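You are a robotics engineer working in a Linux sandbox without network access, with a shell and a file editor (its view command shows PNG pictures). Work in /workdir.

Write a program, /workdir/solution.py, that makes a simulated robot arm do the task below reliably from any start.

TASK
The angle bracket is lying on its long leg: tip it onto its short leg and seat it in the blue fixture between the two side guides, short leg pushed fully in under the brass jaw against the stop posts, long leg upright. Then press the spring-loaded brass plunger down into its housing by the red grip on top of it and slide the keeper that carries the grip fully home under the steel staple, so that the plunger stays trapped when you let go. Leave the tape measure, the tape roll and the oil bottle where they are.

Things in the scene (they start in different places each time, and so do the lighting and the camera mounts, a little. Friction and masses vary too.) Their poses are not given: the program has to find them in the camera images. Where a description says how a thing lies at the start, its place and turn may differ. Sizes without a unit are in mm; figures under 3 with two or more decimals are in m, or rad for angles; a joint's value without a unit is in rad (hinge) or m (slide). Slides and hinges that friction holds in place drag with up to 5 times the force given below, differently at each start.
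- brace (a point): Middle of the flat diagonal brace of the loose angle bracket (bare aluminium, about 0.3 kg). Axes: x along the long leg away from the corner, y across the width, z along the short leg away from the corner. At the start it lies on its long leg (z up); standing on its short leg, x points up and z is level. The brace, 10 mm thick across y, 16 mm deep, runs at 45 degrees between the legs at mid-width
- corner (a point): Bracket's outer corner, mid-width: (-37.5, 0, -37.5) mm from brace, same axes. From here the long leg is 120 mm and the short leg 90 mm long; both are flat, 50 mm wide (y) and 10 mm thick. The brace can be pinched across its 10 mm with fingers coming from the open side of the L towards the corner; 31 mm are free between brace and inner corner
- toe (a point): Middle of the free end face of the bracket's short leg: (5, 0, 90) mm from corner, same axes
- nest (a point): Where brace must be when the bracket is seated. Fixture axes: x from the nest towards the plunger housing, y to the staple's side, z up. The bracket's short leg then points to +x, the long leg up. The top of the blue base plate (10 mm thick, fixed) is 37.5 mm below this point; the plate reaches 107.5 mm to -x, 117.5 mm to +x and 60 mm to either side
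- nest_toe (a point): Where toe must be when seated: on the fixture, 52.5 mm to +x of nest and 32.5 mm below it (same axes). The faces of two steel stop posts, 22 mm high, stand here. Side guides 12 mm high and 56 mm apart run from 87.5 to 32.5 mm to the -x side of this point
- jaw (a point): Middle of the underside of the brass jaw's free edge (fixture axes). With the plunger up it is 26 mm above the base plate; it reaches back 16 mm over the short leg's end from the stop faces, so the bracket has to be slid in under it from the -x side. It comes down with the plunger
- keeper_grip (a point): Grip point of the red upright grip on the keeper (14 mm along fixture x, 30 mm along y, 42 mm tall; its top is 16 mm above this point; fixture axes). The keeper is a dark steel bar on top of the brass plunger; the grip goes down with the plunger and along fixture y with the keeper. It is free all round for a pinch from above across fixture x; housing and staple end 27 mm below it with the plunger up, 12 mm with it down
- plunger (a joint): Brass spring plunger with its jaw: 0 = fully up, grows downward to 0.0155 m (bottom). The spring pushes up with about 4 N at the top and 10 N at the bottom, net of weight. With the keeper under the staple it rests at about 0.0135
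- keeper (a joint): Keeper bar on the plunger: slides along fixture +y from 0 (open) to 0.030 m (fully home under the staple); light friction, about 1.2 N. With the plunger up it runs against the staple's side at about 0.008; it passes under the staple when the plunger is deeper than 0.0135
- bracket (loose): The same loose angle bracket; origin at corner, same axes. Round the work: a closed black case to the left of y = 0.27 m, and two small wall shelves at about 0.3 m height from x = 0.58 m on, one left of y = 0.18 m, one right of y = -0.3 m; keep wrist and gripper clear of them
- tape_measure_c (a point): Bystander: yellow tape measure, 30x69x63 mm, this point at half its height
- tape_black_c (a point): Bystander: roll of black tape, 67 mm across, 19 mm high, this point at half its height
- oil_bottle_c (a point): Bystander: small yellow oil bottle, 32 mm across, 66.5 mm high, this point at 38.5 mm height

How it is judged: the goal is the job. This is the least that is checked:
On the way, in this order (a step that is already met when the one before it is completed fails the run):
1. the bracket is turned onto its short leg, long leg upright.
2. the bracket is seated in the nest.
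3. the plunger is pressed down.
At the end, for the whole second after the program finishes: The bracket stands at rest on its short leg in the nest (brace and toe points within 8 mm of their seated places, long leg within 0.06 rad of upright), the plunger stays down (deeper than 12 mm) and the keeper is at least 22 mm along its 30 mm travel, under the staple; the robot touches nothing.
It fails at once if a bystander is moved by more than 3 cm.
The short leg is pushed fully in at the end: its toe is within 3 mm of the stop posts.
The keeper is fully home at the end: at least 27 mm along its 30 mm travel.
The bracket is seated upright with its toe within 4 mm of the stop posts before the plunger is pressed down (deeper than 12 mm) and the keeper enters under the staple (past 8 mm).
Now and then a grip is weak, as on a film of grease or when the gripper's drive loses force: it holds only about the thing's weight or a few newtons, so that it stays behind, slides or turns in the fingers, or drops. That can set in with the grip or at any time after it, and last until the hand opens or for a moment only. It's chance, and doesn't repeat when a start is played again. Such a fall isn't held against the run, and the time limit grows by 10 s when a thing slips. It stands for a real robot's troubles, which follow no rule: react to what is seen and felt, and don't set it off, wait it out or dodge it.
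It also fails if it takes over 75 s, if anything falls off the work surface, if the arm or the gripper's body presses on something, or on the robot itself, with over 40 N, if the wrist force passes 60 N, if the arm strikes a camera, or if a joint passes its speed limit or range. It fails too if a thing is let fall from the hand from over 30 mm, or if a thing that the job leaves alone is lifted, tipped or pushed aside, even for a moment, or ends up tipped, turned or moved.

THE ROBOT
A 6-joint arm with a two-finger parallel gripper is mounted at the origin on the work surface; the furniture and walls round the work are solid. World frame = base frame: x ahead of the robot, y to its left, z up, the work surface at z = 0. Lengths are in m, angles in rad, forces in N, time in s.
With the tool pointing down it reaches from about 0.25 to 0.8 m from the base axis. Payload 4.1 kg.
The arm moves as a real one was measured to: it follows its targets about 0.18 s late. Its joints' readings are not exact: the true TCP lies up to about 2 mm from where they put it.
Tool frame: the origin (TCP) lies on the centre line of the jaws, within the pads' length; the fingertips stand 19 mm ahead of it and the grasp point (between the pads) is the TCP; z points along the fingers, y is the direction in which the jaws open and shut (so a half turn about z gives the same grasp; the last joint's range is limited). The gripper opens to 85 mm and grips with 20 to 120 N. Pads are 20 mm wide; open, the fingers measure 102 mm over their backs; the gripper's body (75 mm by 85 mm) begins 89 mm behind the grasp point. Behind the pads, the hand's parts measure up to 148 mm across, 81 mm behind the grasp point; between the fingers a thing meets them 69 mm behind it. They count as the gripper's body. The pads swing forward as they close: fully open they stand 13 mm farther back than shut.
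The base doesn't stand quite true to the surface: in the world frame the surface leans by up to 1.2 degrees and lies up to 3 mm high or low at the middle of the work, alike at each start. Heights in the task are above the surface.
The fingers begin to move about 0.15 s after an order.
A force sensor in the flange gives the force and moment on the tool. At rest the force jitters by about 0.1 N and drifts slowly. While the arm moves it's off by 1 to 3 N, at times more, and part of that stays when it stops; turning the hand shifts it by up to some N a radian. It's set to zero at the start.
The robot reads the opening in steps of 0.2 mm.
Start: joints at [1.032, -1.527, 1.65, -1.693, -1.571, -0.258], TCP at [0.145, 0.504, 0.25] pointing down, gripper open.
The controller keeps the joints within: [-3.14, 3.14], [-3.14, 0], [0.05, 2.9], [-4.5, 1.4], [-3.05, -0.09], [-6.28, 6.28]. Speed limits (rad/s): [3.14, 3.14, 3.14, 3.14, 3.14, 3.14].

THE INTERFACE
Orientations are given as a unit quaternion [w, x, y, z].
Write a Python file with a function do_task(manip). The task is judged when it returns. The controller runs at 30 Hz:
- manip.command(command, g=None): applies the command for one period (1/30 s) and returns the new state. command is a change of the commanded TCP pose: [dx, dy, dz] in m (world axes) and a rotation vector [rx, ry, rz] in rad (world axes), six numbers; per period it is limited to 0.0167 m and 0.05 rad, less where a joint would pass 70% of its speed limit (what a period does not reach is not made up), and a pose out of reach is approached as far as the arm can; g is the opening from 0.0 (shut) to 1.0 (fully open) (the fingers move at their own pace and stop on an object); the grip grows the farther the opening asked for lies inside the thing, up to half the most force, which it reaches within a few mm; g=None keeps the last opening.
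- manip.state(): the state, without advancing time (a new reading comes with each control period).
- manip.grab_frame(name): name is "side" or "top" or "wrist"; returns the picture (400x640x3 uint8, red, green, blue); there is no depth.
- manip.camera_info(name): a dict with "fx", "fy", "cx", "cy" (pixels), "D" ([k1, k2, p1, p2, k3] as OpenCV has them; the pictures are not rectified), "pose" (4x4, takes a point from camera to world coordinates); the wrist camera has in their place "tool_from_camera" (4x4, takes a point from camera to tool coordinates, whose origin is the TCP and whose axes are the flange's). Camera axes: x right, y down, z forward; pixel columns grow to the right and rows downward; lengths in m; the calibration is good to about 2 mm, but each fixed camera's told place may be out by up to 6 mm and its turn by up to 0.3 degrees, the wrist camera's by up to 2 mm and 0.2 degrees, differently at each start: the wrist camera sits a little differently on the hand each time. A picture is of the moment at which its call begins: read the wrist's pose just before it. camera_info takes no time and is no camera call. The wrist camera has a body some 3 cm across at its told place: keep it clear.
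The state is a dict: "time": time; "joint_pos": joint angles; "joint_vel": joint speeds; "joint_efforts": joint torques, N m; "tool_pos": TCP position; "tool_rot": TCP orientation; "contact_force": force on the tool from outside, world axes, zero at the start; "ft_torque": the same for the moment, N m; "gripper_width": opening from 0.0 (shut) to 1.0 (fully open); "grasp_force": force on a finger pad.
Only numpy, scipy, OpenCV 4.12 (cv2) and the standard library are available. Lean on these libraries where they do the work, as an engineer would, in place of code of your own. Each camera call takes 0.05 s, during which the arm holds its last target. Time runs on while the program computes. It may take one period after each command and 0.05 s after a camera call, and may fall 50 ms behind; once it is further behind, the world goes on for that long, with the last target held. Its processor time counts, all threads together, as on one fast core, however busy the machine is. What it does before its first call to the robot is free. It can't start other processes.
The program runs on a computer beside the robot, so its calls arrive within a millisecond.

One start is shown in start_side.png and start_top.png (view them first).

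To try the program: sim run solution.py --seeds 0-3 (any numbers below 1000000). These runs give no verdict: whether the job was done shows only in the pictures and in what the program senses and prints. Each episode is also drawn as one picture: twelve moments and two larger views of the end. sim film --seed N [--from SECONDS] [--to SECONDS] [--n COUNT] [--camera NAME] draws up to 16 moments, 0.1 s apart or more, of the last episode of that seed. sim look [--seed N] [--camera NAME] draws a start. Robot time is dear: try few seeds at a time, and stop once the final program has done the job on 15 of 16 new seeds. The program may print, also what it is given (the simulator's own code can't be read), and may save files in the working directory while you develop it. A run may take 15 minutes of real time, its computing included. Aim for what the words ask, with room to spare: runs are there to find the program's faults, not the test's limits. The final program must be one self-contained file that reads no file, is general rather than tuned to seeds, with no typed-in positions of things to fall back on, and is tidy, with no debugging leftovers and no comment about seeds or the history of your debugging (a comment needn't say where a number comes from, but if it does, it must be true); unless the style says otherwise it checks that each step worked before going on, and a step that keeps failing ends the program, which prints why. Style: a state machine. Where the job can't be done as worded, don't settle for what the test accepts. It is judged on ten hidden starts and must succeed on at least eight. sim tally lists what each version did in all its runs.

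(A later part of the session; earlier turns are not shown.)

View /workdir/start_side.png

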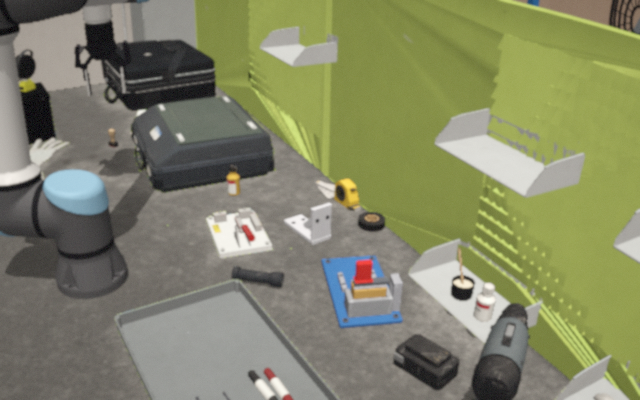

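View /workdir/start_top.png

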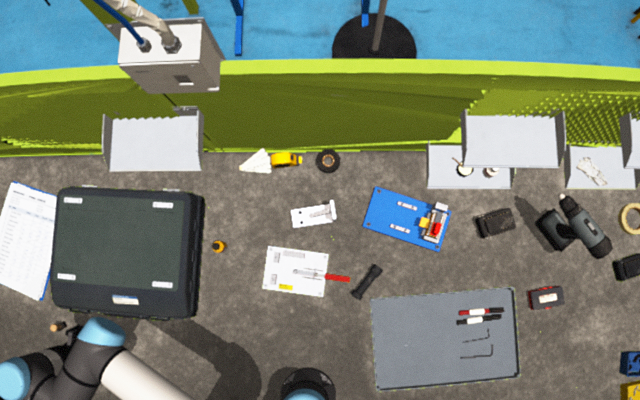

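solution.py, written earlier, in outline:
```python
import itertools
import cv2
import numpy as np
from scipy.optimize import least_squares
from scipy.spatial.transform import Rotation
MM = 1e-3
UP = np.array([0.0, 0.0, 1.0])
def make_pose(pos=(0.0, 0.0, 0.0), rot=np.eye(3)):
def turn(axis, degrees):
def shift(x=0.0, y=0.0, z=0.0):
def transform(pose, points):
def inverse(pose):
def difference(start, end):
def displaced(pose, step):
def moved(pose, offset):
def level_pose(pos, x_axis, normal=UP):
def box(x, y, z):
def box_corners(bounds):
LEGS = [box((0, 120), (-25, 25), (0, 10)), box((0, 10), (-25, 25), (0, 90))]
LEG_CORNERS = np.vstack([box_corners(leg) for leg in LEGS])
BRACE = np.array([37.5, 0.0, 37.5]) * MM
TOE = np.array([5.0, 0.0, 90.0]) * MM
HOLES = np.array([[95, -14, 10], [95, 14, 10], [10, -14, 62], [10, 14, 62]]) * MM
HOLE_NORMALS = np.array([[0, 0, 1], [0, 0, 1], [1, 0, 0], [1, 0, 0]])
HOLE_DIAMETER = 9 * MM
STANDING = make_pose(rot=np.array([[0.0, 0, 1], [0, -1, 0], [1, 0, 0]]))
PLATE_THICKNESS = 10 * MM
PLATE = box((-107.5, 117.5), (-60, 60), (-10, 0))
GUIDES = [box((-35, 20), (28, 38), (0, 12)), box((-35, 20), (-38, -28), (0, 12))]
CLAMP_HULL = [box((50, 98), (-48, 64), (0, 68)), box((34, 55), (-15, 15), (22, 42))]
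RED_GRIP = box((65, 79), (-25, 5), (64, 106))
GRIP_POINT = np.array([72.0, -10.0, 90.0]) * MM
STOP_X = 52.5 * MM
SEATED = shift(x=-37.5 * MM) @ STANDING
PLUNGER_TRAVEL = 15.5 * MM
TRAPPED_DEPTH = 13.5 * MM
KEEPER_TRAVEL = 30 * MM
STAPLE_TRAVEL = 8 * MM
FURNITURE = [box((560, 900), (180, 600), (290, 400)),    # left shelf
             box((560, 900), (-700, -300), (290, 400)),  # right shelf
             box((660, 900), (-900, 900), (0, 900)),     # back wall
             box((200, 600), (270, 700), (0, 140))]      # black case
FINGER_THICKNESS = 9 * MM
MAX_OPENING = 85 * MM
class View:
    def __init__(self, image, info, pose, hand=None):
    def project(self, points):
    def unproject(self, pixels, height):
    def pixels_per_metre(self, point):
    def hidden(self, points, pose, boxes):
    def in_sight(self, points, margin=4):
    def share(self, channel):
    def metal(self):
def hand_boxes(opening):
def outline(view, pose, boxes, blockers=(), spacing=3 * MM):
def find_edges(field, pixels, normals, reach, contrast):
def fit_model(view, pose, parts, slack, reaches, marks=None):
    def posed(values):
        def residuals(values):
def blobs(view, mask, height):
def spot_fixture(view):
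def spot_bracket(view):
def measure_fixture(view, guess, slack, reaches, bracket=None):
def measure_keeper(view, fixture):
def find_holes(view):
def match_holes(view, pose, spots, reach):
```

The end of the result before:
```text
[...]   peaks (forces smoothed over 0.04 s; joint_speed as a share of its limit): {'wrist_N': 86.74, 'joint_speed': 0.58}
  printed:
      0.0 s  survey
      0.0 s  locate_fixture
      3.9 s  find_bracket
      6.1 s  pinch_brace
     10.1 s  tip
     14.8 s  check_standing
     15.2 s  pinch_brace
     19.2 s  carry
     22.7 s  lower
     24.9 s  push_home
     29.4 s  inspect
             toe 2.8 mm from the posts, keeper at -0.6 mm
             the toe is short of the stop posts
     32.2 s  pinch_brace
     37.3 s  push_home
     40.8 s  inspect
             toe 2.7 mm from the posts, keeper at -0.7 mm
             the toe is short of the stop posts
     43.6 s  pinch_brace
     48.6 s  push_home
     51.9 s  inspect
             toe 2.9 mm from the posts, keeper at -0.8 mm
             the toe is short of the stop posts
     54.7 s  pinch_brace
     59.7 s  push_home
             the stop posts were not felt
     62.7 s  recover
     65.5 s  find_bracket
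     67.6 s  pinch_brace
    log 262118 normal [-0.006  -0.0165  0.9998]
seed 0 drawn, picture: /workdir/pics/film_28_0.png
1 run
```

```bash
cd /workdir; cat > dev/plot.py <<'E'
import sys,pickle; sys.path.insert(0,'.')
from solution import *
np.set_printoptions(precision=1,suppress=True,linewidth=200,floatmode='fixed')
log,fr=pickle.load(open(f'data/run_{sys.argv[1]}.pkl','rb')); t0,t1=map(float,sys.argv[2:4]); k=int(sys.argv[4])
F=fr[2]['fixture']; I=inverse(F)
for n,s,tg,g in log[::k]:
    if t0<=s['time']<=t1: print(f"{s['time']:.2f} {n:12s}",transform(I,s['tool_pos'])*1e3,(tg-s['tool_pos'])@F[:3,:3]*1e3,'F',s['contact_force']@F[:3,:3],f"w {s['gripper_width']*85:.1f} g {g*85:.0f} gf {s['grasp_force']:.0f}")
E
python3 dev/plot.py 262118 22.5 29.5 2; python3 dev/plot.py 262118 69.5 71 1
```

View /workdir/pics/film_28_0.png

```text
22.50 carry        [-32.3  -1.5  56.8] [2.6 1.5 0.2] F [ 8.9  1.9 -3.5] w 6.8 g 0 gf 60
22.57 carry        [-31.0  -0.8  56.7] [1.3 0.8 0.2] F [ 8.9  2.0 -3.4] w 6.8 g 0 gf 60
22.63 carry        [-30.3  -0.5  56.7] [0.6 0.5 0.2] F [ 8.9  1.8 -3.8] w 6.8 g 0 gf 60
22.70 carry        [-30.0  -0.3  56.8] [0.3 0.3 0.2] F [ 8.6  1.8 -3.8] w 6.8 g 0 gf 60
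22.98 lower        [-29.7  -0.2  56.8] [0.0 0.1 0.2] F [ 8.2  1.8 -3.6] w 6.8 g 0 gf 60
23.04 lower        [-29.7  -0.2  56.8] [ 0.0 -0.1  0.2] F [ 8.4  1.9 -3.6] w 6.8 g 0 gf 60
23.11 lower        [-29.7  -0.3  56.8] [ 0.0 -0.1  0.2] F [ 8.5  1.8 -3.6] w 6.8 g 0 gf 60
23.18 lower        [-29.7  -0.4  56.8] [0.0 0.0 0.2] F [ 8.6  1.7 -3.7] w 6.8 g 0 gf 60
23.24 lower        [-29.7  -0.5  56.8] [ 0.0  0.1 -0.1] F [ 8.7  1.7 -3.5] w 6.8 g 0 gf 60
23.31 lower        [-29.7  -0.5  56.6] [ 0.0  0.1 -0.8] F [ 8.4  1.6 -3.6] w 6.8 g 0 gf 60
23.38 lower        [-29.7  -0.5  56.1] [ 0.0  0.1 -1.8] F [ 8.4  1.7 -3.5] w 6.8 g 0 gf 60
23.44 lower        [-29.7  -0.5  55.2] [ 0.0  0.1 -2.9] F [ 8.4  1.5 -3.3] w 6.8 g 0 gf 60
23.51 lower        [-29.7  -0.5  53.8] [ 0.0  0.1 -4.0] F [ 8.3  1.6 -3.2] w 6.8 g 0 gf 60
23.57 lower        [-29.7  -0.5  51.9] [ 0.0  0.1 -4.4] F [ 8.7  2.2 -3.4] w 6.8 g 0 gf 60
23.64 lower        [-29.7  -0.5  49.8] [ 0.0  0.1 -4.0] F [ 9.0  1.6 -3.4] w 6.8 g 0 gf 60
23.71 lower        [-29.7  -0.6  47.8] [ 0.0  0.2 -3.2] F [ 9.2  1.6 -3.3] w 6.8 g 0 gf 60
23.77 lower        [-29.7  -0.6  46.2] [ 0.0  0.2 -2.2] F [ 8.6  1.7 -3.2] w 6.8 g 0 gf 60
23.84 lower        [-29.7  -0.6  45.1] [ 0.0  0.2 -1.1] F [ 8.6  2.0 -3.4] w 6.8 g 0 gf 60
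23.91 lower        [-29.7  -0.6  44.4] [ 0.0  0.2 -0.5] F [ 8.7  2.1 -3.5] w 6.8 g 0 gf 60
23.98 lower        [-29.7  -0.6  44.1] [ 0.0  0.2 -0.1] F [ 8.8  1.8 -3.6] w 6.8 g 0 gf 60
24.04 lower        [-29.7  -0.6  43.9] [0.0 0.2 0.0] F [ 8.7  1.7 -3.7] w 6.8 g 0 gf 60
24.11 lower        [-29.7  -0.6  43.8] [0.0 0.2 0.1] F [ 8.5  1.9 -3.5] w 6.8 g 0 gf 60
24.18 lower        [-29.7  -0.6  43.8] [0.0 0.2 0.2] F [ 8.6  1.8 -3.6] w 6.8 g 0 gf 60
24.24 lower        [-29.7  -0.6  43.8] [ 0.0  0.2 -0.3] F [ 8.7  2.1 -3.5] w 6.8 g 0 gf 60
24.31 lower        [-29.7  -0.5  43.5] [ 0.0  0.1 -1.1] F [ 8.9  2.0 -3.4] w 6.8 g 0 gf 60
24.38 lower        [-29.7  -0.5  43.0] [ 0.0  0.1 -1.5] F [ 8.8  1.9 -3.3] w 6.8 g 0 gf 60
24.44 lower        [-29.7  -0.5  42.2] [ 0.0  0.2 -1.7] F [ 9.1  1.8 -3.1] w 6.8 g 0 gf 60
24.51 lower        [-29.7  -0.6  41.3] [ 0.0  0.2 -1.8] F [ 9.0  1.7 -3.1] w 6.8 g 0 gf 60
24.57 lower        [-29.7  -0.6  40.4] [ 0.0  0.2 -1.9] F [ 8.5  1.8 -3.3] w 6.8 g 0 gf 60
24.64 lower        [-29.7  -0.2  39.9] [-0.0 -0.2 -2.4] F [ 8.2 -1.8 15.9] w 6.8 g 0 gf 62
24.71 lower        [-29.6   0.1  39.9] [-0.1 -0.6  0.0] F [ 8.1 -0.7 12.9] w 6.8 g 0 gf 62
24.77 lower        [-29.6   0.0  40.0] [-0.0 -0.5 -0.0] F [8.1 2.1 5.0] w 6.8 g 0 gf 61
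24.84 lower        [-29.6  -0.1  40.0] [-0.1 -0.4 -0.1] F [8.3 2.7 2.5] w 6.8 g 0 gf 61
24.91 push_home    [-29.6  -0.2  40.1] [-0.1 -0.3 -0.1] F [8.7 2.1 1.3] w 6.8 g 0 gf 61
24.98 push_home    [-29.6  -0.3  40.1] [-0.1 -0.2  0.1] F [8.8 2.4 0.6] w 6.8 g 0 gf 61
25.04 push_home    [-29.6  -0.4  40.1] [-0.0 -0.1  0.6] F [ 9.0  2.0 -1.5] w 6.8 g 0 gf 61
25.11 push_home    [-29.7  -0.6  40.3] [-0.0  0.1  0.8] F [ 8.8  1.6 -3.5] w 6.8 g 0 gf 60
25.18 push_home    [-29.7  -0.6  40.5] [-0.0  0.2  0.6] F [ 8.9  1.7 -3.5] w 6.8 g 0 gf 60
25.24 push_home    [-29.7  -0.6  40.7] [0.0 0.2 0.4] F [ 8.9  1.8 -3.4] w 6.8 g 0 gf 60
25.31 push_home    [-29.7  -0.6  40.9] [-0.0  0.1  0.3] F [ 8.8  1.7 -3.3] w 6.8 g 0 gf 60
25.38 push_home    [-29.7  -0.6  40.9] [0.0 0.2 0.2] F [ 8.8  1.7 -3.5] w 6.8 g 0 gf 60
25.44 push_home    [-29.7  -0.6  40.9] [0.0 0.2 0.2] F [ 8.7  1.7 -3.6] w 6.8 g 0 gf 60
25.51 push_home    [-29.7  -0.6  41.0] [0.1 0.2 0.2] F [ 8.8  1.8 -3.4] w 6.8 g 0 gf 60
25.57 push_home    [-29.6  -0.6  41.0] [0.6 0.2 0.2] F [ 8.6  1.7 -3.5] w 6.8 g 0 gf 60
25.64 push_home    [-29.3  -0.6  41.0] [1.4 0.2 0.2] F [ 8.5  1.6 -3.7] w 6.8 g 0 gf 60
25.71 push_home    [-28.7  -0.7  41.0] [2.4 0.2 0.2] F [ 8.7  1.5 -3.4] w 6.8 g 0 gf 60
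25.77 push_home    [-27.5  -0.7  41.0] [3.5 0.2 0.2] F [ 8.3  1.6 -3.2] w 6.8 g 0 gf 60
25.84 push_home    [-25.9  -0.6  41.0] [4.4 0.2 0.2] F [ 8.5  1.8 -3.4] w 6.8 g 0 gf 60
25.91 push_home    [-23.9  -0.6  41.0] [4.9 0.2 0.2] F [ 8.3  1.8 -3.4] w 6.8 g 0 gf 60
25.98 push_home    [-21.6  -0.6  41.0] [5.2 0.2 0.2] F [ 8.6  1.5 -3.1] w 6.8 g 0 gf 60
26.04 push_home    [-19.2  -0.6  41.0] [5.3 0.2 0.2] F [ 8.7  1.9 -3.2] w 6.8 g 0 gf 60
26.11 push_home    [-16.7  -0.6  41.0] [5.4 0.2 0.2] F [ 8.6  2.3 -3.2] w 6.8 g 0 gf 60
26.18 push_home    [-14.2  -0.6  41.0] [5.1 0.2 0.2] F [ 8.5  1.8 -3.9] w 6.8 g 0 gf 60
26.24 push_home    [-11.8  -0.6  41.0] [4.4 0.2 0.2] F [ 8.9  1.5 -3.4] w 6.8 g 0 gf 60
26.31 push_home    [-9.8 -0.6 41.0] [3.5 0.2 0.2] F [ 8.8  2.0 -3.9] w 6.8 g 0 gf 60
26.38 push_home    [-8.2 -0.6 41.0] [2.4 0.2 0.2] F [ 9.0  2.2 -3.4] w 6.8 g 0 gf 60
26.44 push_home    [-7.0 -0.6 41.0] [1.4 0.2 0.2] F [ 9.0  1.9 -3.5] w 6.8 g 0 gf 60
26.51 push_home    [-6.3 -0.6 41.0] [0.7 0.1 0.2] F [ 8.7  1.8 -3.4] w 6.8 g 0 gf 60
26.57 push_home    [-6.0 -0.6 41.0] [0.4 0.2 0.2] F [ 8.7  1.9 -3.5] w 6.8 g 0 gf 60
26.64 push_home    [-5.8 -0.6 41.0] [0.2 0.2 0.2] F [ 8.7  1.8 -3.7] w 6.8 g 0 gf 60
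26.71 push_home    [-5.8 -0.6 41.0] [0.1 0.2 0.2] F [ 8.7  1.8 -3.8] w 6.8 g 0 gf 60
26.77 push_home    [-5.7 -0.6 41.0] [0.1 0.2 0.2] F [ 8.7  1.7 -3.8] w 6.8 g 0 gf 60
26.84 push_home    [-5.6 -0.6 41.0] [0.5 0.2 0.2] F [ 8.8  1.7 -3.5] w 6.8 g 0 gf 60
26.91 push_home    [-5.4 -0.6 41.0] [0.8 0.2 0.2] F [ 8.6  1.7 -3.8] w 6.8 g 0 gf 60
26.98 push_home    [-5.1 -0.6 41.0] [1.0 0.2 0.2] F [ 8.7  1.6 -3.6] w 6.8 g 0 gf 60
27.04 push_home    [-4.6 -0.6 41.0] [1.1 0.2 0.2] F [ 8.7  1.8 -3.4] w 6.8 g 0 gf 60
27.11 push_home    [-4.1 -0.6 41.0] [1.1 0.2 0.2] F [ 8.3  2.1 -3.8] w 6.8 g 0 gf 60
27.18 push_home    [-3.6 -0.6 41.0] [1.1 0.2 0.2] F [ 8.4  1.9 -3.6] w 6.8 g 0 gf 60
27.24 push_home    [-3.1 -0.6 41.0] [1.1 0.2 0.2] F [ 8.2  1.8 -3.6] w 6.8 g 0 gf 60
27.31 push_home    [-2.5 -0.6 41.0] [1.2 0.2 0.2] F [ 8.4  2.1 -4.0] w 6.8 g 0 gf 60
27.38 push_home    [-2.0 -0.6 41.0] [1.2 0.2 0.2] F [ 8.4  2.0 -3.8] w 6.8 g 0 gf 60
27.44 push_home    [-1.5 -0.6 41.0] [1.2 0.2 0.2] F [ 6.6  1.9 -3.3] w 6.8 g 0 gf 60
27.51 push_home    [-1.3 -0.6 41.0] [1.5 0.2 0.2] F [ 3.6  2.2 -2.6] w 6.8 g 0 gf 60
27.57 push_home    [-1.1 -0.7 41.0] [-0.2  0.0  0.0] F [ 2.0  1.9 -2.5] w 6.8 g 0 gf 60
27.64 push_home    [-1.3 -0.7 40.9] [0.0 0.1 0.1] F [ 3.8  2.3 -3.2] w 6.8 g 0 gf 60
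27.71 push_home    [-1.4 -0.7 40.9] [0.1 0.1 0.1] F [ 5.1  2.2 -3.3] w 6.8 g 0 gf 60
27.77 push_home    [-1.5 -0.8 40.8] [0.2 0.1 0.2] F [ 6.0  2.1 -3.7] w 6.8 g 0 gf 60
27.84 push_home    [-1.5 -0.8 40.8] [0.2 0.2 0.2] F [ 6.4  2.1 -3.7] w 6.8 g 0 gf 60
27.91 push_home    [-1.5 -0.8 40.7] [ 0.2  0.2 -0.3] F [ 6.4  2.1 -3.2] w 6.8 g 0 gf 60
27.98 push_home    [-1.6 -0.8 40.5] [ 0.3  0.1 -0.6] F [ 5.9  1.5 -1.9] w 6.8 g 0 gf 60
28.04 push_home    [-1.6 -0.7 40.3] [ 0.3  0.1 -0.5] F [4.9 1.6 1.1] w 6.8 g 0 gf 61
28.11 push_home    [-1.7 -0.7 40.3] [ 0.1 -0.1  0.2] F [5.6 1.3 1.1] w 6.8 g 0 gf 61
28.18 push_home    [-1.7 -0.7 40.3] [ 0.1 -0.0  0.1] F [ 6.5  1.6 -0.1] w 6.8 g 0 gf 61
28.24 push_home    [-1.7 -0.8 40.4] [0.1 0.0 0.1] F [ 7.0  1.7 -0.9] w 6.8 g 0 gf 61
28.31 push_home    [-1.7 -0.8 40.4] [0.1 0.0 0.1] F [ 7.3  1.8 -1.2] w 6.8 g 36 gf 61
28.38 push_home    [-1.7 -0.8 40.4] [0.1 0.0 0.0] F [ 7.3  2.0 -1.2] w 6.8 g 36 gf 61
28.44 push_home    [-1.7 -0.8 40.4] [0.1 0.1 0.1] F [ 8.0  1.5 -2.3] w 8.5 g 36 gf 34
28.51 push_home    [-1.6 -0.8 40.4] [0.0 0.0 0.0] F [ 8.7  1.8 -0.9] w 17.7 g 36 gf 0
28.57 push_home    [-1.6 -0.8 40.4] [0.0 0.0 0.0] F [ 8.4  2.2 -0.8] w 27.6 g 36 gf 0
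28.64 push_home    [-1.6 -0.8 40.4] [-0.0  0.0 -0.0] F [ 8.7  1.8 -0.9] w 35.6 g 36 gf 0
28.71 push_home    [-1.6 -0.7 40.4] [ 0.0  0.0 -0.0] F [ 8.6  1.9 -1.1] w 36.1 g 36 gf 0
28.77 push_home    [-1.6 -0.8 40.4] [-0.0  0.0 -0.0] F [ 8.5  1.8 -1.1] w 36.1 g 36 gf 0
28.84 push_home    [-1.6 -0.8 40.5] [0.3 0.0 1.2] F [ 8.4  1.8 -1.2] w 36.1 g 36 gf 0
28.91 push_home    [-1.4 -0.8 41.2] [1.0 0.1 4.4] F [ 8.6  1.8 -1.3] w 36.1 g 36 gf 0
28.98 push_home    [-0.9 -0.9 43.3] [2.1 0.1 8.8] F [ 7.9  2.0 -1.7] w 36.1 g 36 gf 0
29.04 push_home    [ 0.0 -0.9 47.4] [ 3.2  0.2 13.8] F [ 8.4  1.9 -2.1] w 36.1 g 36 gf 0
29.11 push_home    [ 1.5 -0.8 53.9] [ 4.4  0.1 18.7] F [ 8.4  1.8 -1.5] w 36.1 g 36 gf 0
29.18 push_home    [ 3.5 -0.7 62.4] [ 4.7  0.0 20.6] F [ 8.9  2.4 -1.7] w 36.1 g 36 gf 0
29.24 push_home    [ 5.8 -0.5 71.8] [ 4.3 -0.2 19.0] F [ 9.4  2.2 -1.3] w 36.1 g 36 gf 0
29.31 push_home    [ 7.9 -0.4 80.6] [ 3.5 -0.3 15.4] F [ 9.3  1.4 -0.1] w 36.1 g 36 gf 0
29.38 push_home    [ 9.5 -0.4 87.7] [ 2.4 -0.3 10.8] F [ 9.2  1.6 -0.6] w 36.1 g 36 gf 0
29.44 inspect      [10.7 -0.4 92.8] [ 1.3 -0.3  6.6] F [ 8.7  1.8 -0.4] w 36.1 g 36 gf 0
69.53 pinch_brace  [-179.9   27.8  122.8] [170.3 -36.0  -2.2] F [4.1 5.4 2.1] w 84.9 g 85 gf 0
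69.56 pinch_brace  [-190.0   28.8  121.3] [180.9 -36.7  -1.9] F [4.3 5.4 2.8] w 84.9 g 85 gf 0
69.59 pinch_brace  [-200.1   29.6  119.7] [191.5 -37.2  -1.7] F [4.2 5.5 2.8] w 84.9 g 85 gf 0
69.62 pinch_brace  [-210.2   30.3  118.2] [202.1 -37.6  -1.5] F [3.9 5.8 2.4] w 84.9 g 85 gf 0
69.66 pinch_brace  [-220.3   30.8  116.6] [212.7 -37.7  -1.3] F [3.8 6.3 3.2] w 84.9 g 85 gf 0
69.69 pinch_brace  [-230.4   31.1  115.1] [223.3 -37.8  -1.1] F [3.6 6.2 4.2] w 84.9 g 85 gf 0
69.72 pinch_brace  [-240.5   31.2  113.5] [233.9 -37.6  -0.9] F [4.1 5.6 3.3] w 84.9 g 85 gf 0
69.76 pinch_brace  [-250.6   31.2  112.0] [244.4 -37.3  -0.7] F [4.1 5.9 4.0] w 84.9 g 85 gf 0
69.79 pinch_brace  [-260.7   31.1  110.4] [255.0 -36.9  -0.4] F [3.2 5.8 3.2] w 84.9 g 85 gf 0
69.83 pinch_brace  [-270.7   30.8  108.9] [265.5 -36.3  -0.3] F [3.5 5.6 3.0] w 84.9 g 85 gf 0
69.86 pinch_brace  [-280.7   30.3  107.3] [276.0 -35.5  -0.0] F [3.6 5.9 3.1] w 84.9 g 85 gf 0
69.89 pinch_brace  [-290.7   29.7  105.8] [286.5 -34.6   0.2] F [3.3 6.2 4.2] w 84.9 g 85 gf 0
69.92 pinch_brace  [-300.6   28.9  104.3] [296.9 -33.5   0.4] F [3.3 5.6 4.2] w 84.9 g 85 gf 0
69.96 pinch_brace  [-310.5   28.0  102.7] [307.3 -32.3   0.6] F [2.4 6.1 3.1] w 84.9 g 85 gf 0
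69.99 pinch_brace  [-320.4   26.9  101.2] [317.6 -30.9   0.8] F [2.4 5.6 3.2] w 84.9 g 85 gf 0
70.03 pinch_brace  [-330.2   25.7   99.7] [327.9 -29.4   1.0] F [2.8 5.6 2.8] w 84.9 g 85 gf 0
70.06 pinch_brace  [-339.9   24.4   98.1] [338.1 -27.8   1.2] F [2.4 6.2 2.6] w 84.9 g 85 gf 0
70.09 pinch_brace  [-349.6   22.9   96.6] [348.3 -26.0   1.4] F [2.8 6.1 3.0] w 84.9 g 85 gf 0
70.12 pinch_brace  [-359.2   21.4   95.1] [358.5 -24.1   1.5] F [2.3 6.1 2.6] w 84.9 g 85 gf 0
70.16 pinch_brace  [-368.8   19.7   93.5] [368.5 -22.1   1.7] F [2.2 5.1 3.2] w 84.9 g 85 gf 0
70.19 pinch_brace  [-378.3   17.8   92.0] [378.5 -20.0   1.9] F [3.0 5.9 3.9] w 84.9 g 85 gf 0
70.22 pinch_brace  [-387.7   15.9   90.5] [388.4 -17.8   2.1] F [3.2 5.4 5.1] w 84.9 g 85 gf 0
70.26 pinch_brace  [-397.1   13.9   89.0] [398.3 -15.4   2.3] F [4.0 5.6 4.8] w 84.9 g 85 gf 0
70.29 pinch_brace  [-406.4   11.7   87.5] [408.0 -13.0   2.5] F [2.9 4.8 4.2] w 84.9 g 85 gf 0
70.33 pinch_brace  [-415.6    9.5   85.9] [417.7 -10.5   2.7] F [2.6 3.9 3.9] w 84.9 g 85 gf 0
70.36 pinch_brace  [-424.7    7.2   84.4] [427.3  -7.8   2.8] F [3.0 3.7 3.6] w 84.9 g 85 gf 0
70.39 pinch_brace  [-433.7    4.7   82.9] [436.9  -5.1   3.0] F [2.8 3.3 3.6] w 84.9 g 85 gf 0
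70.42 pinch_brace  [-442.6    2.3   81.4] [446.2  -2.3   3.2] F [ 27.4 -15.1  18.4] w 84.9 g 85 gf 15
```

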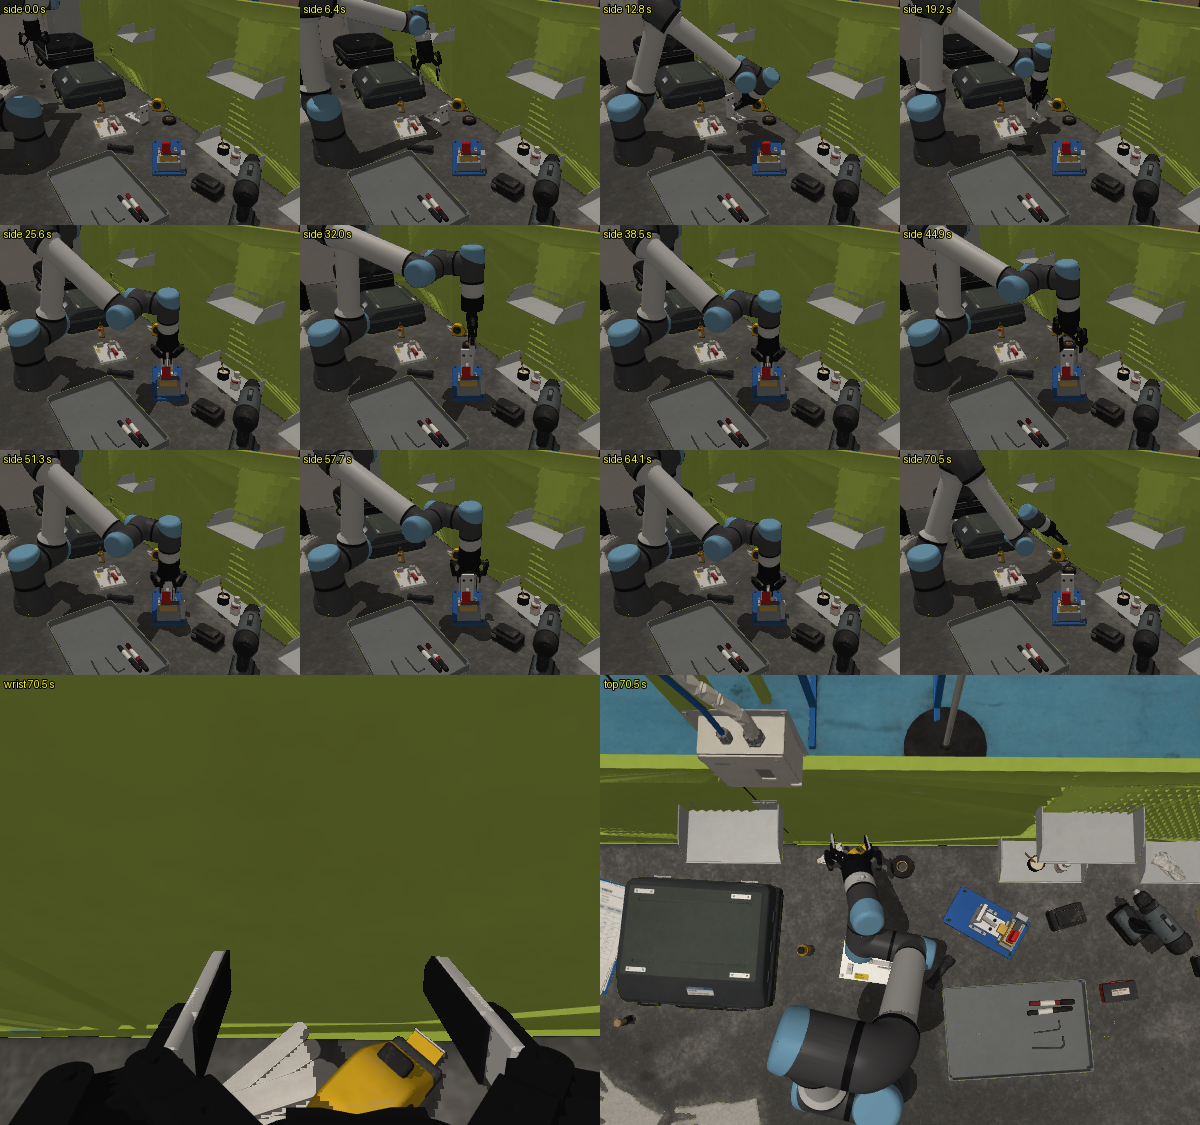

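```bash
cd /workdir; python3 dev/plot.py 262118 59 69.6 6; cat > dev/ov.py <<'E'
import sys,pickle; sys.path.insert(0,'.')
from solution import *
np.set_printoptions(precision=2,suppress=True,linewidth=200)
def load(k): return pickle.load(open(f'data/run_{k}.pkl','rb'))
def mkview(f):
    s=f['st']; T=make_pose(s['tool_pos'],Rotation.from_quat(s['tool_rot'],scalar_first=True).as_matrix())
    if f['cam']!='wrist': return View(f['im'],f['info'],f['info']['pose'])
    return View(f['im'],f['info'],T@f['info']['tool_from_camera'],(T,hand_boxes(s['gripper_width']*.085)))
def draw(v,items,k=2):
    im=cv2.resize(v.image[...,::-1],None,fx=k,fy=k,interpolation=cv2.INTER_CUBIC)
    for T,boxes,col in items:
        if T is None: continue
        p=outline(v,T,boxes)[0]
        if boxes is LEGS: p=np.vstack([p,HOLES])
        if len(p):
          for u in v.project(transform(T,p)): cv2.circle(im,tuple(np.round(((u+.5)*k-.5)*8).astype(int).tolist()),7,col,-1,cv2.LINE_AA,3)
    return im
def desc(T): return np.r_[T[:3,3]*1e3,Rotation.from_matrix(T[:3,:3]).as_euler('xyz',degrees=True)]
if __name__=="__main__":
    log,fr=load(sys.argv[1]); idx=[int(a) for a in sys.argv[2:]]
    for i,f in enumerate(fr): print(i,f['name'],round(f['st']['time'],1),None if f['bracket'] is None else (desc(f['bracket']),np.linalg.det(f['bracket'])))
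    ims=[]
    for i in idx:
        n=fr[min(i+1,len(fr)-1)]; ims.append(draw(mkview(fr[i]),[(n['fixture'],[PLATE,RED_GRIP]+GUIDES,(0,255,255)),(n['bracket'],LEGS,(0,0,255))])[:,200:1100])
    if len(ims)%2: ims.append(ims[0]*0)
    if ims: cv2.imwrite('m.png',np.vstack([np.hstack(ims[i:i+2]) for i in range(0,len(ims),2)]))
E
python3 dev/ov.py 262118 3 5 6 7
```

View /workdir/m.png

```text
59.13 pinch_brace  [-1.7  0.8 41.0] [-0.1  0.0 -0.5] F [ 8.8  2.0 -0.5] w 36.1 g 36 gf 0
59.33 pinch_brace  [-1.8  0.8 40.5] [-0.0  0.0 -0.1] F [ 8.9  1.8 -0.8] w 36.1 g 0 gf 0
59.53 pinch_brace  [-1.8  0.8 40.5] [-0.0  0.0 -0.0] F [ 8.7  1.9 -0.8] w 15.1 g 0 gf 0
59.73 push_home    [-1.8  1.0 40.7] [-0.0 -0.2 -0.2] F [8.9 2.2 1.9] w 6.8 g 0 gf 62
59.93 push_home    [-1.8  0.8 40.8] [0.0 0.0 0.8] F [ 8.5  2.1 -1.3] w 9.7 g 0 gf 7
60.13 push_home    [-1.8  0.8 41.5] [-0.0  0.0  0.2] F [ 8.5  2.4 -1.6] w 9.7 g 0 gf 7
60.33 push_home    [-1.8  0.8 41.6] [-0.0  0.0  0.0] F [ 8.5  2.4 -1.5] w 9.7 g 0 gf 7
60.53 push_home    [-1.8  0.8 41.6] [-0.0  0.0  0.0] F [ 8.5  2.3 -1.6] w 9.7 g 0 gf 7
60.73 push_home    [-1.8  0.8 41.6] [-0.0  0.0  0.0] F [ 8.5  2.4 -1.7] w 9.7 g 0 gf 7
60.93 push_home    [-1.6  0.8 41.6] [0.8 0.0 0.0] F [ 7.9  2.3 -1.2] w 9.7 g 0 gf 7
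61.13 push_home    [-0.3  0.8 41.7] [1.2 0.0 0.0] F [ 8.2  2.3 -1.1] w 9.7 g 0 gf 7
61.33 push_home    [ 1.3  0.8 41.7] [ 1.2 -0.0 -0.0] F [ 7.8  2.3 -0.6] w 9.7 g 0 gf 6
61.53 push_home    [ 2.9  0.8 41.7] [ 1.2 -0.0 -0.0] F [ 8.1  1.9 -0.9] w 9.7 g 0 gf 7
61.73 push_home    [ 4.5  0.9 41.7] [ 1.2 -0.0 -0.0] F [ 7.8  2.3 -1.3] w 9.7 g 0 gf 7
61.93 push_home    [ 6.1  0.9 41.7] [ 1.2 -0.0 -0.0] F [ 7.6  2.4 -1.0] w 9.4 g 0 gf 7
62.13 push_home    [ 7.7  0.9 41.7] [ 1.2 -0.0 -0.0] F [ 7.8  2.4 -0.8] w 9.4 g 0 gf 7
62.33 push_home    [ 9.3  0.9 41.7] [ 1.2 -0.0 -0.0] F [ 8.0  1.9 -0.7] w 9.4 g 0 gf 7
62.53 push_home    [10.9  0.9 41.7] [ 1.2 -0.0 -0.0] F [ 7.9  2.1 -0.7] w 9.4 g 0 gf 7
62.73 push_home    [11.9  0.8 41.7] [ 0.3 -0.0 -0.0] F [ 8.0  2.3 -1.0] w 9.4 g 0 gf 7
62.98 recover      [12.2  0.8 41.9] [0.0 0.0 0.7] F [ 8.4  1.8 -1.5] w 9.4 g 0 gf 7
63.18 recover      [12.2  0.8 42.6] [-0.0  0.0  0.1] F [ 8.4  2.1 -1.4] w 9.4 g 0 gf 7
63.38 recover      [12.2  0.8 42.7] [0.0 0.0 0.0] F [ 8.4  2.2 -1.3] w 9.4 g 0 gf 7
63.58 recover      [12.2  0.8 41.5] [-0.0 -0.0 -1.8] F [ 8.6  1.5 -0.1] w 9.4 g 0 gf 7
63.78 recover      [12.2  0.8 38.8] [-0.0 -0.0 -2.1] F [ 8.8  1.7 -0.2] w 9.4 g 0 gf 7
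63.98 recover      [12.2  0.8 35.9] [-0.0 -0.0 -2.2] F [8.9 1.7 0.1] w 9.4 g 0 gf 8
64.18 recover      [12.3  0.8 32.9] [-0.0 -0.1 -2.2] F [8.9 0.0 5.3] w 9.4 g 0 gf 11
64.38 recover      [12.3  1.1 32.9] [-0.1 -0.3  0.0] F [8.8 2.1 4.2] w 9.9 g 0 gf 4
64.58 recover      [12.3  1.0 33.0] [-0.1 -0.2 -0.1] F [8.8 2.4 1.4] w 9.7 g 36 gf 6
64.78 recover      [12.3  0.8 32.9] [-0.0  0.0 -0.0] F [ 8.6  1.7 -0.5] w 34.9 g 36 gf 0
64.98 recover      [12.2  0.8 32.9] [0.1 0.0 0.3] F [ 8.8  1.9 -0.6] w 36.1 g 36 gf 0
65.18 recover      [13.3  0.7 37.6] [ 2.6  0.2 11.2] F [ 8.5  1.8 -1.4] w 36.1 g 36 gf 0
65.38 recover      [18.4  1.1 59.6] [ 4.5  0.1 20.1] F [ 8.2  1.7 -1.1] w 36.1 g 36 gf 0
65.63 find_bracket [24.5  1.4 86.3] [ 1.1 -0.2  5.1] F [ 8.8  1.8 -0.0] w 36.1 g 36 gf 0
65.83 find_bracket [25.3  1.1 95.4] [-0.1  0.2 14.8] F [ 8.4  2.1 -1.5] w 36.1 g 36 gf 0
66.03 find_bracket [ 25.0   1.6 125.8] [-0.7 -0.1 28.3] F [ 8.4  2.2 -1.8] w 36.1 g 36 gf 0
66.23 find_bracket [ 24.4   1.9 157.7] [-0.5 -0.5  9.5] F [9.4 2.2 0.0] w 36.1 g 85 gf 0
66.43 find_bracket [ 22.1   0.7 166.2] [-5.4 -2.2  2.1] F [ 9.5  2.0 -0.8] w 51.9 g 85 gf 0
66.63 find_bracket [ 11.6  -3.7 168.6] [-10.6  -4.2   2.3] F [ 8.8  2.8 -0.1] w 81.6 g 85 gf 0
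66.83 find_bracket [ -3.9 -10.0 171.1] [-11.3  -4.6   2.6] F [8.6 2.9 0.7] w 84.9 g 85 gf 0
67.03 find_bracket [-19.3 -16.2 173.7] [-8.3 -3.5  2.1] F [8.1 4.1 1.2] w 84.9 g 85 gf 0
67.23 find_bracket [-28.2 -19.9 175.6] [-1.8 -0.8  0.6] F [7.7 3.9 2.0] w 84.9 g 85 gf 0
67.43 find_bracket [-29.9 -20.6 176.1] [-0.2 -0.1  0.1] F [8.2 4.1 1.4] w 84.9 g 85 gf 0
67.99 pinch_brace  [-30.0 -20.7 176.2] [ 0.0  0.0 -0.0] F [8.3 4.2 1.5] w 84.9 g 85 gf 0
68.19 pinch_brace  [-29.8 -20.4 175.5] [ 0.7  0.4 -2.0] F [8.1 4.1 1.9] w 84.9 g 85 gf 0
68.39 pinch_brace  [-28.2 -19.4 170.9] [ 1.9  0.9 -4.8] F [7.2 4.4 1.6] w 84.9 g 85 gf 0
68.59 pinch_brace  [-25.5 -17.8 163.2] [ 2.1  1.2 -5.1] F [7.4 5.2 1.6] w 84.9 g 85 gf 0
68.79 pinch_brace  [-22.5 -16.1 155.1] [ 2.1  1.3 -5.0] F [5.8 5.4 2.1] w 84.9 g 85 gf 0
68.99 pinch_brace  [-32.8  -9.2 147.0] [15.4 -3.8 -5.0] F [6.9 4.6 2.0] w 84.9 g 85 gf 0
69.19 pinch_brace  [-81.1   8.1 138.3] [ 66.6 -19.3  -4.3] F [5.5 5.9 3.2] w 84.9 g 85 gf 0
69.39 pinch_brace  [-139.6   22.0  129.1] [128.0 -31.4  -3.0] F [4.9 5.3 2.7] w 84.9 g 85 gf 0
69.59 pinch_brace  [-200.1   29.6  119.7] [191.5 -37.2  -1.7] F [4.2 5.5 2.8] w 84.9 g 85 gf 0
0 survey 0.0 None
1 locate_fixture 3.9 None
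2 find_bracket 6.1 None
3 pinch_brace 7.6 (array([507.09,   1.16,  -6.21,  -0.81,  -1.57, 106.45]), np.float64(1.0))
4 check_standing 15.2 (array([ 477.75,  101.26,    1.46, -122.49,  -88.79, -131.11]), np.float64(1.0000000000000007))
5 pinch_brace 16.7 (array([ 478.03,  102.33,    2.15, -172.72,  -87.88,  -80.87]), np.float64(1.0000000000000004))
6 lower 22.7 (array([ 477.43,  103.57,    0.47, -163.38,  -87.63,  -90.27]), np.float64(1.0000000000000002))
7 inspect 32.2 (array([ 475.77, -254.15,    5.64, -172.57,  -88.71, -127.22]), np.float64(0.9999999999999999))
8 pinch_brace 34.9 (array([ 476.88, -255.42,    2.47, -178.96,  -88.45, -121.  ]), np.float64(1.0000000000000009))
9 inspect 43.6 (array([ 474.98, -256.36,    6.5 , -179.47,  -88.87, -120.15]), np.float64(1.0000000000000002))
10 pinch_brace 46.1 (array([ 477.39, -255.84,    0.7 ,  178.08,  -88.75, -117.83]), np.float64(1.0000000000000002))
11 inspect 54.7 (array([ 476.05, -254.74,    5.94,  168.42,  -88.82, -108.  ]), np.float64(1.0000000000000007))
12 pinch_brace 57.3 (array([ 478.09, -256.  ,    0.96, -174.14,  -88.66, -125.84]), np.float64(1.0000000000000007))
13 find_bracket 67.6 (array([ 470.25, -267.2 ,   -2.22,  174.13,  -89.02, -113.89]), np.float64(1.0))
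```

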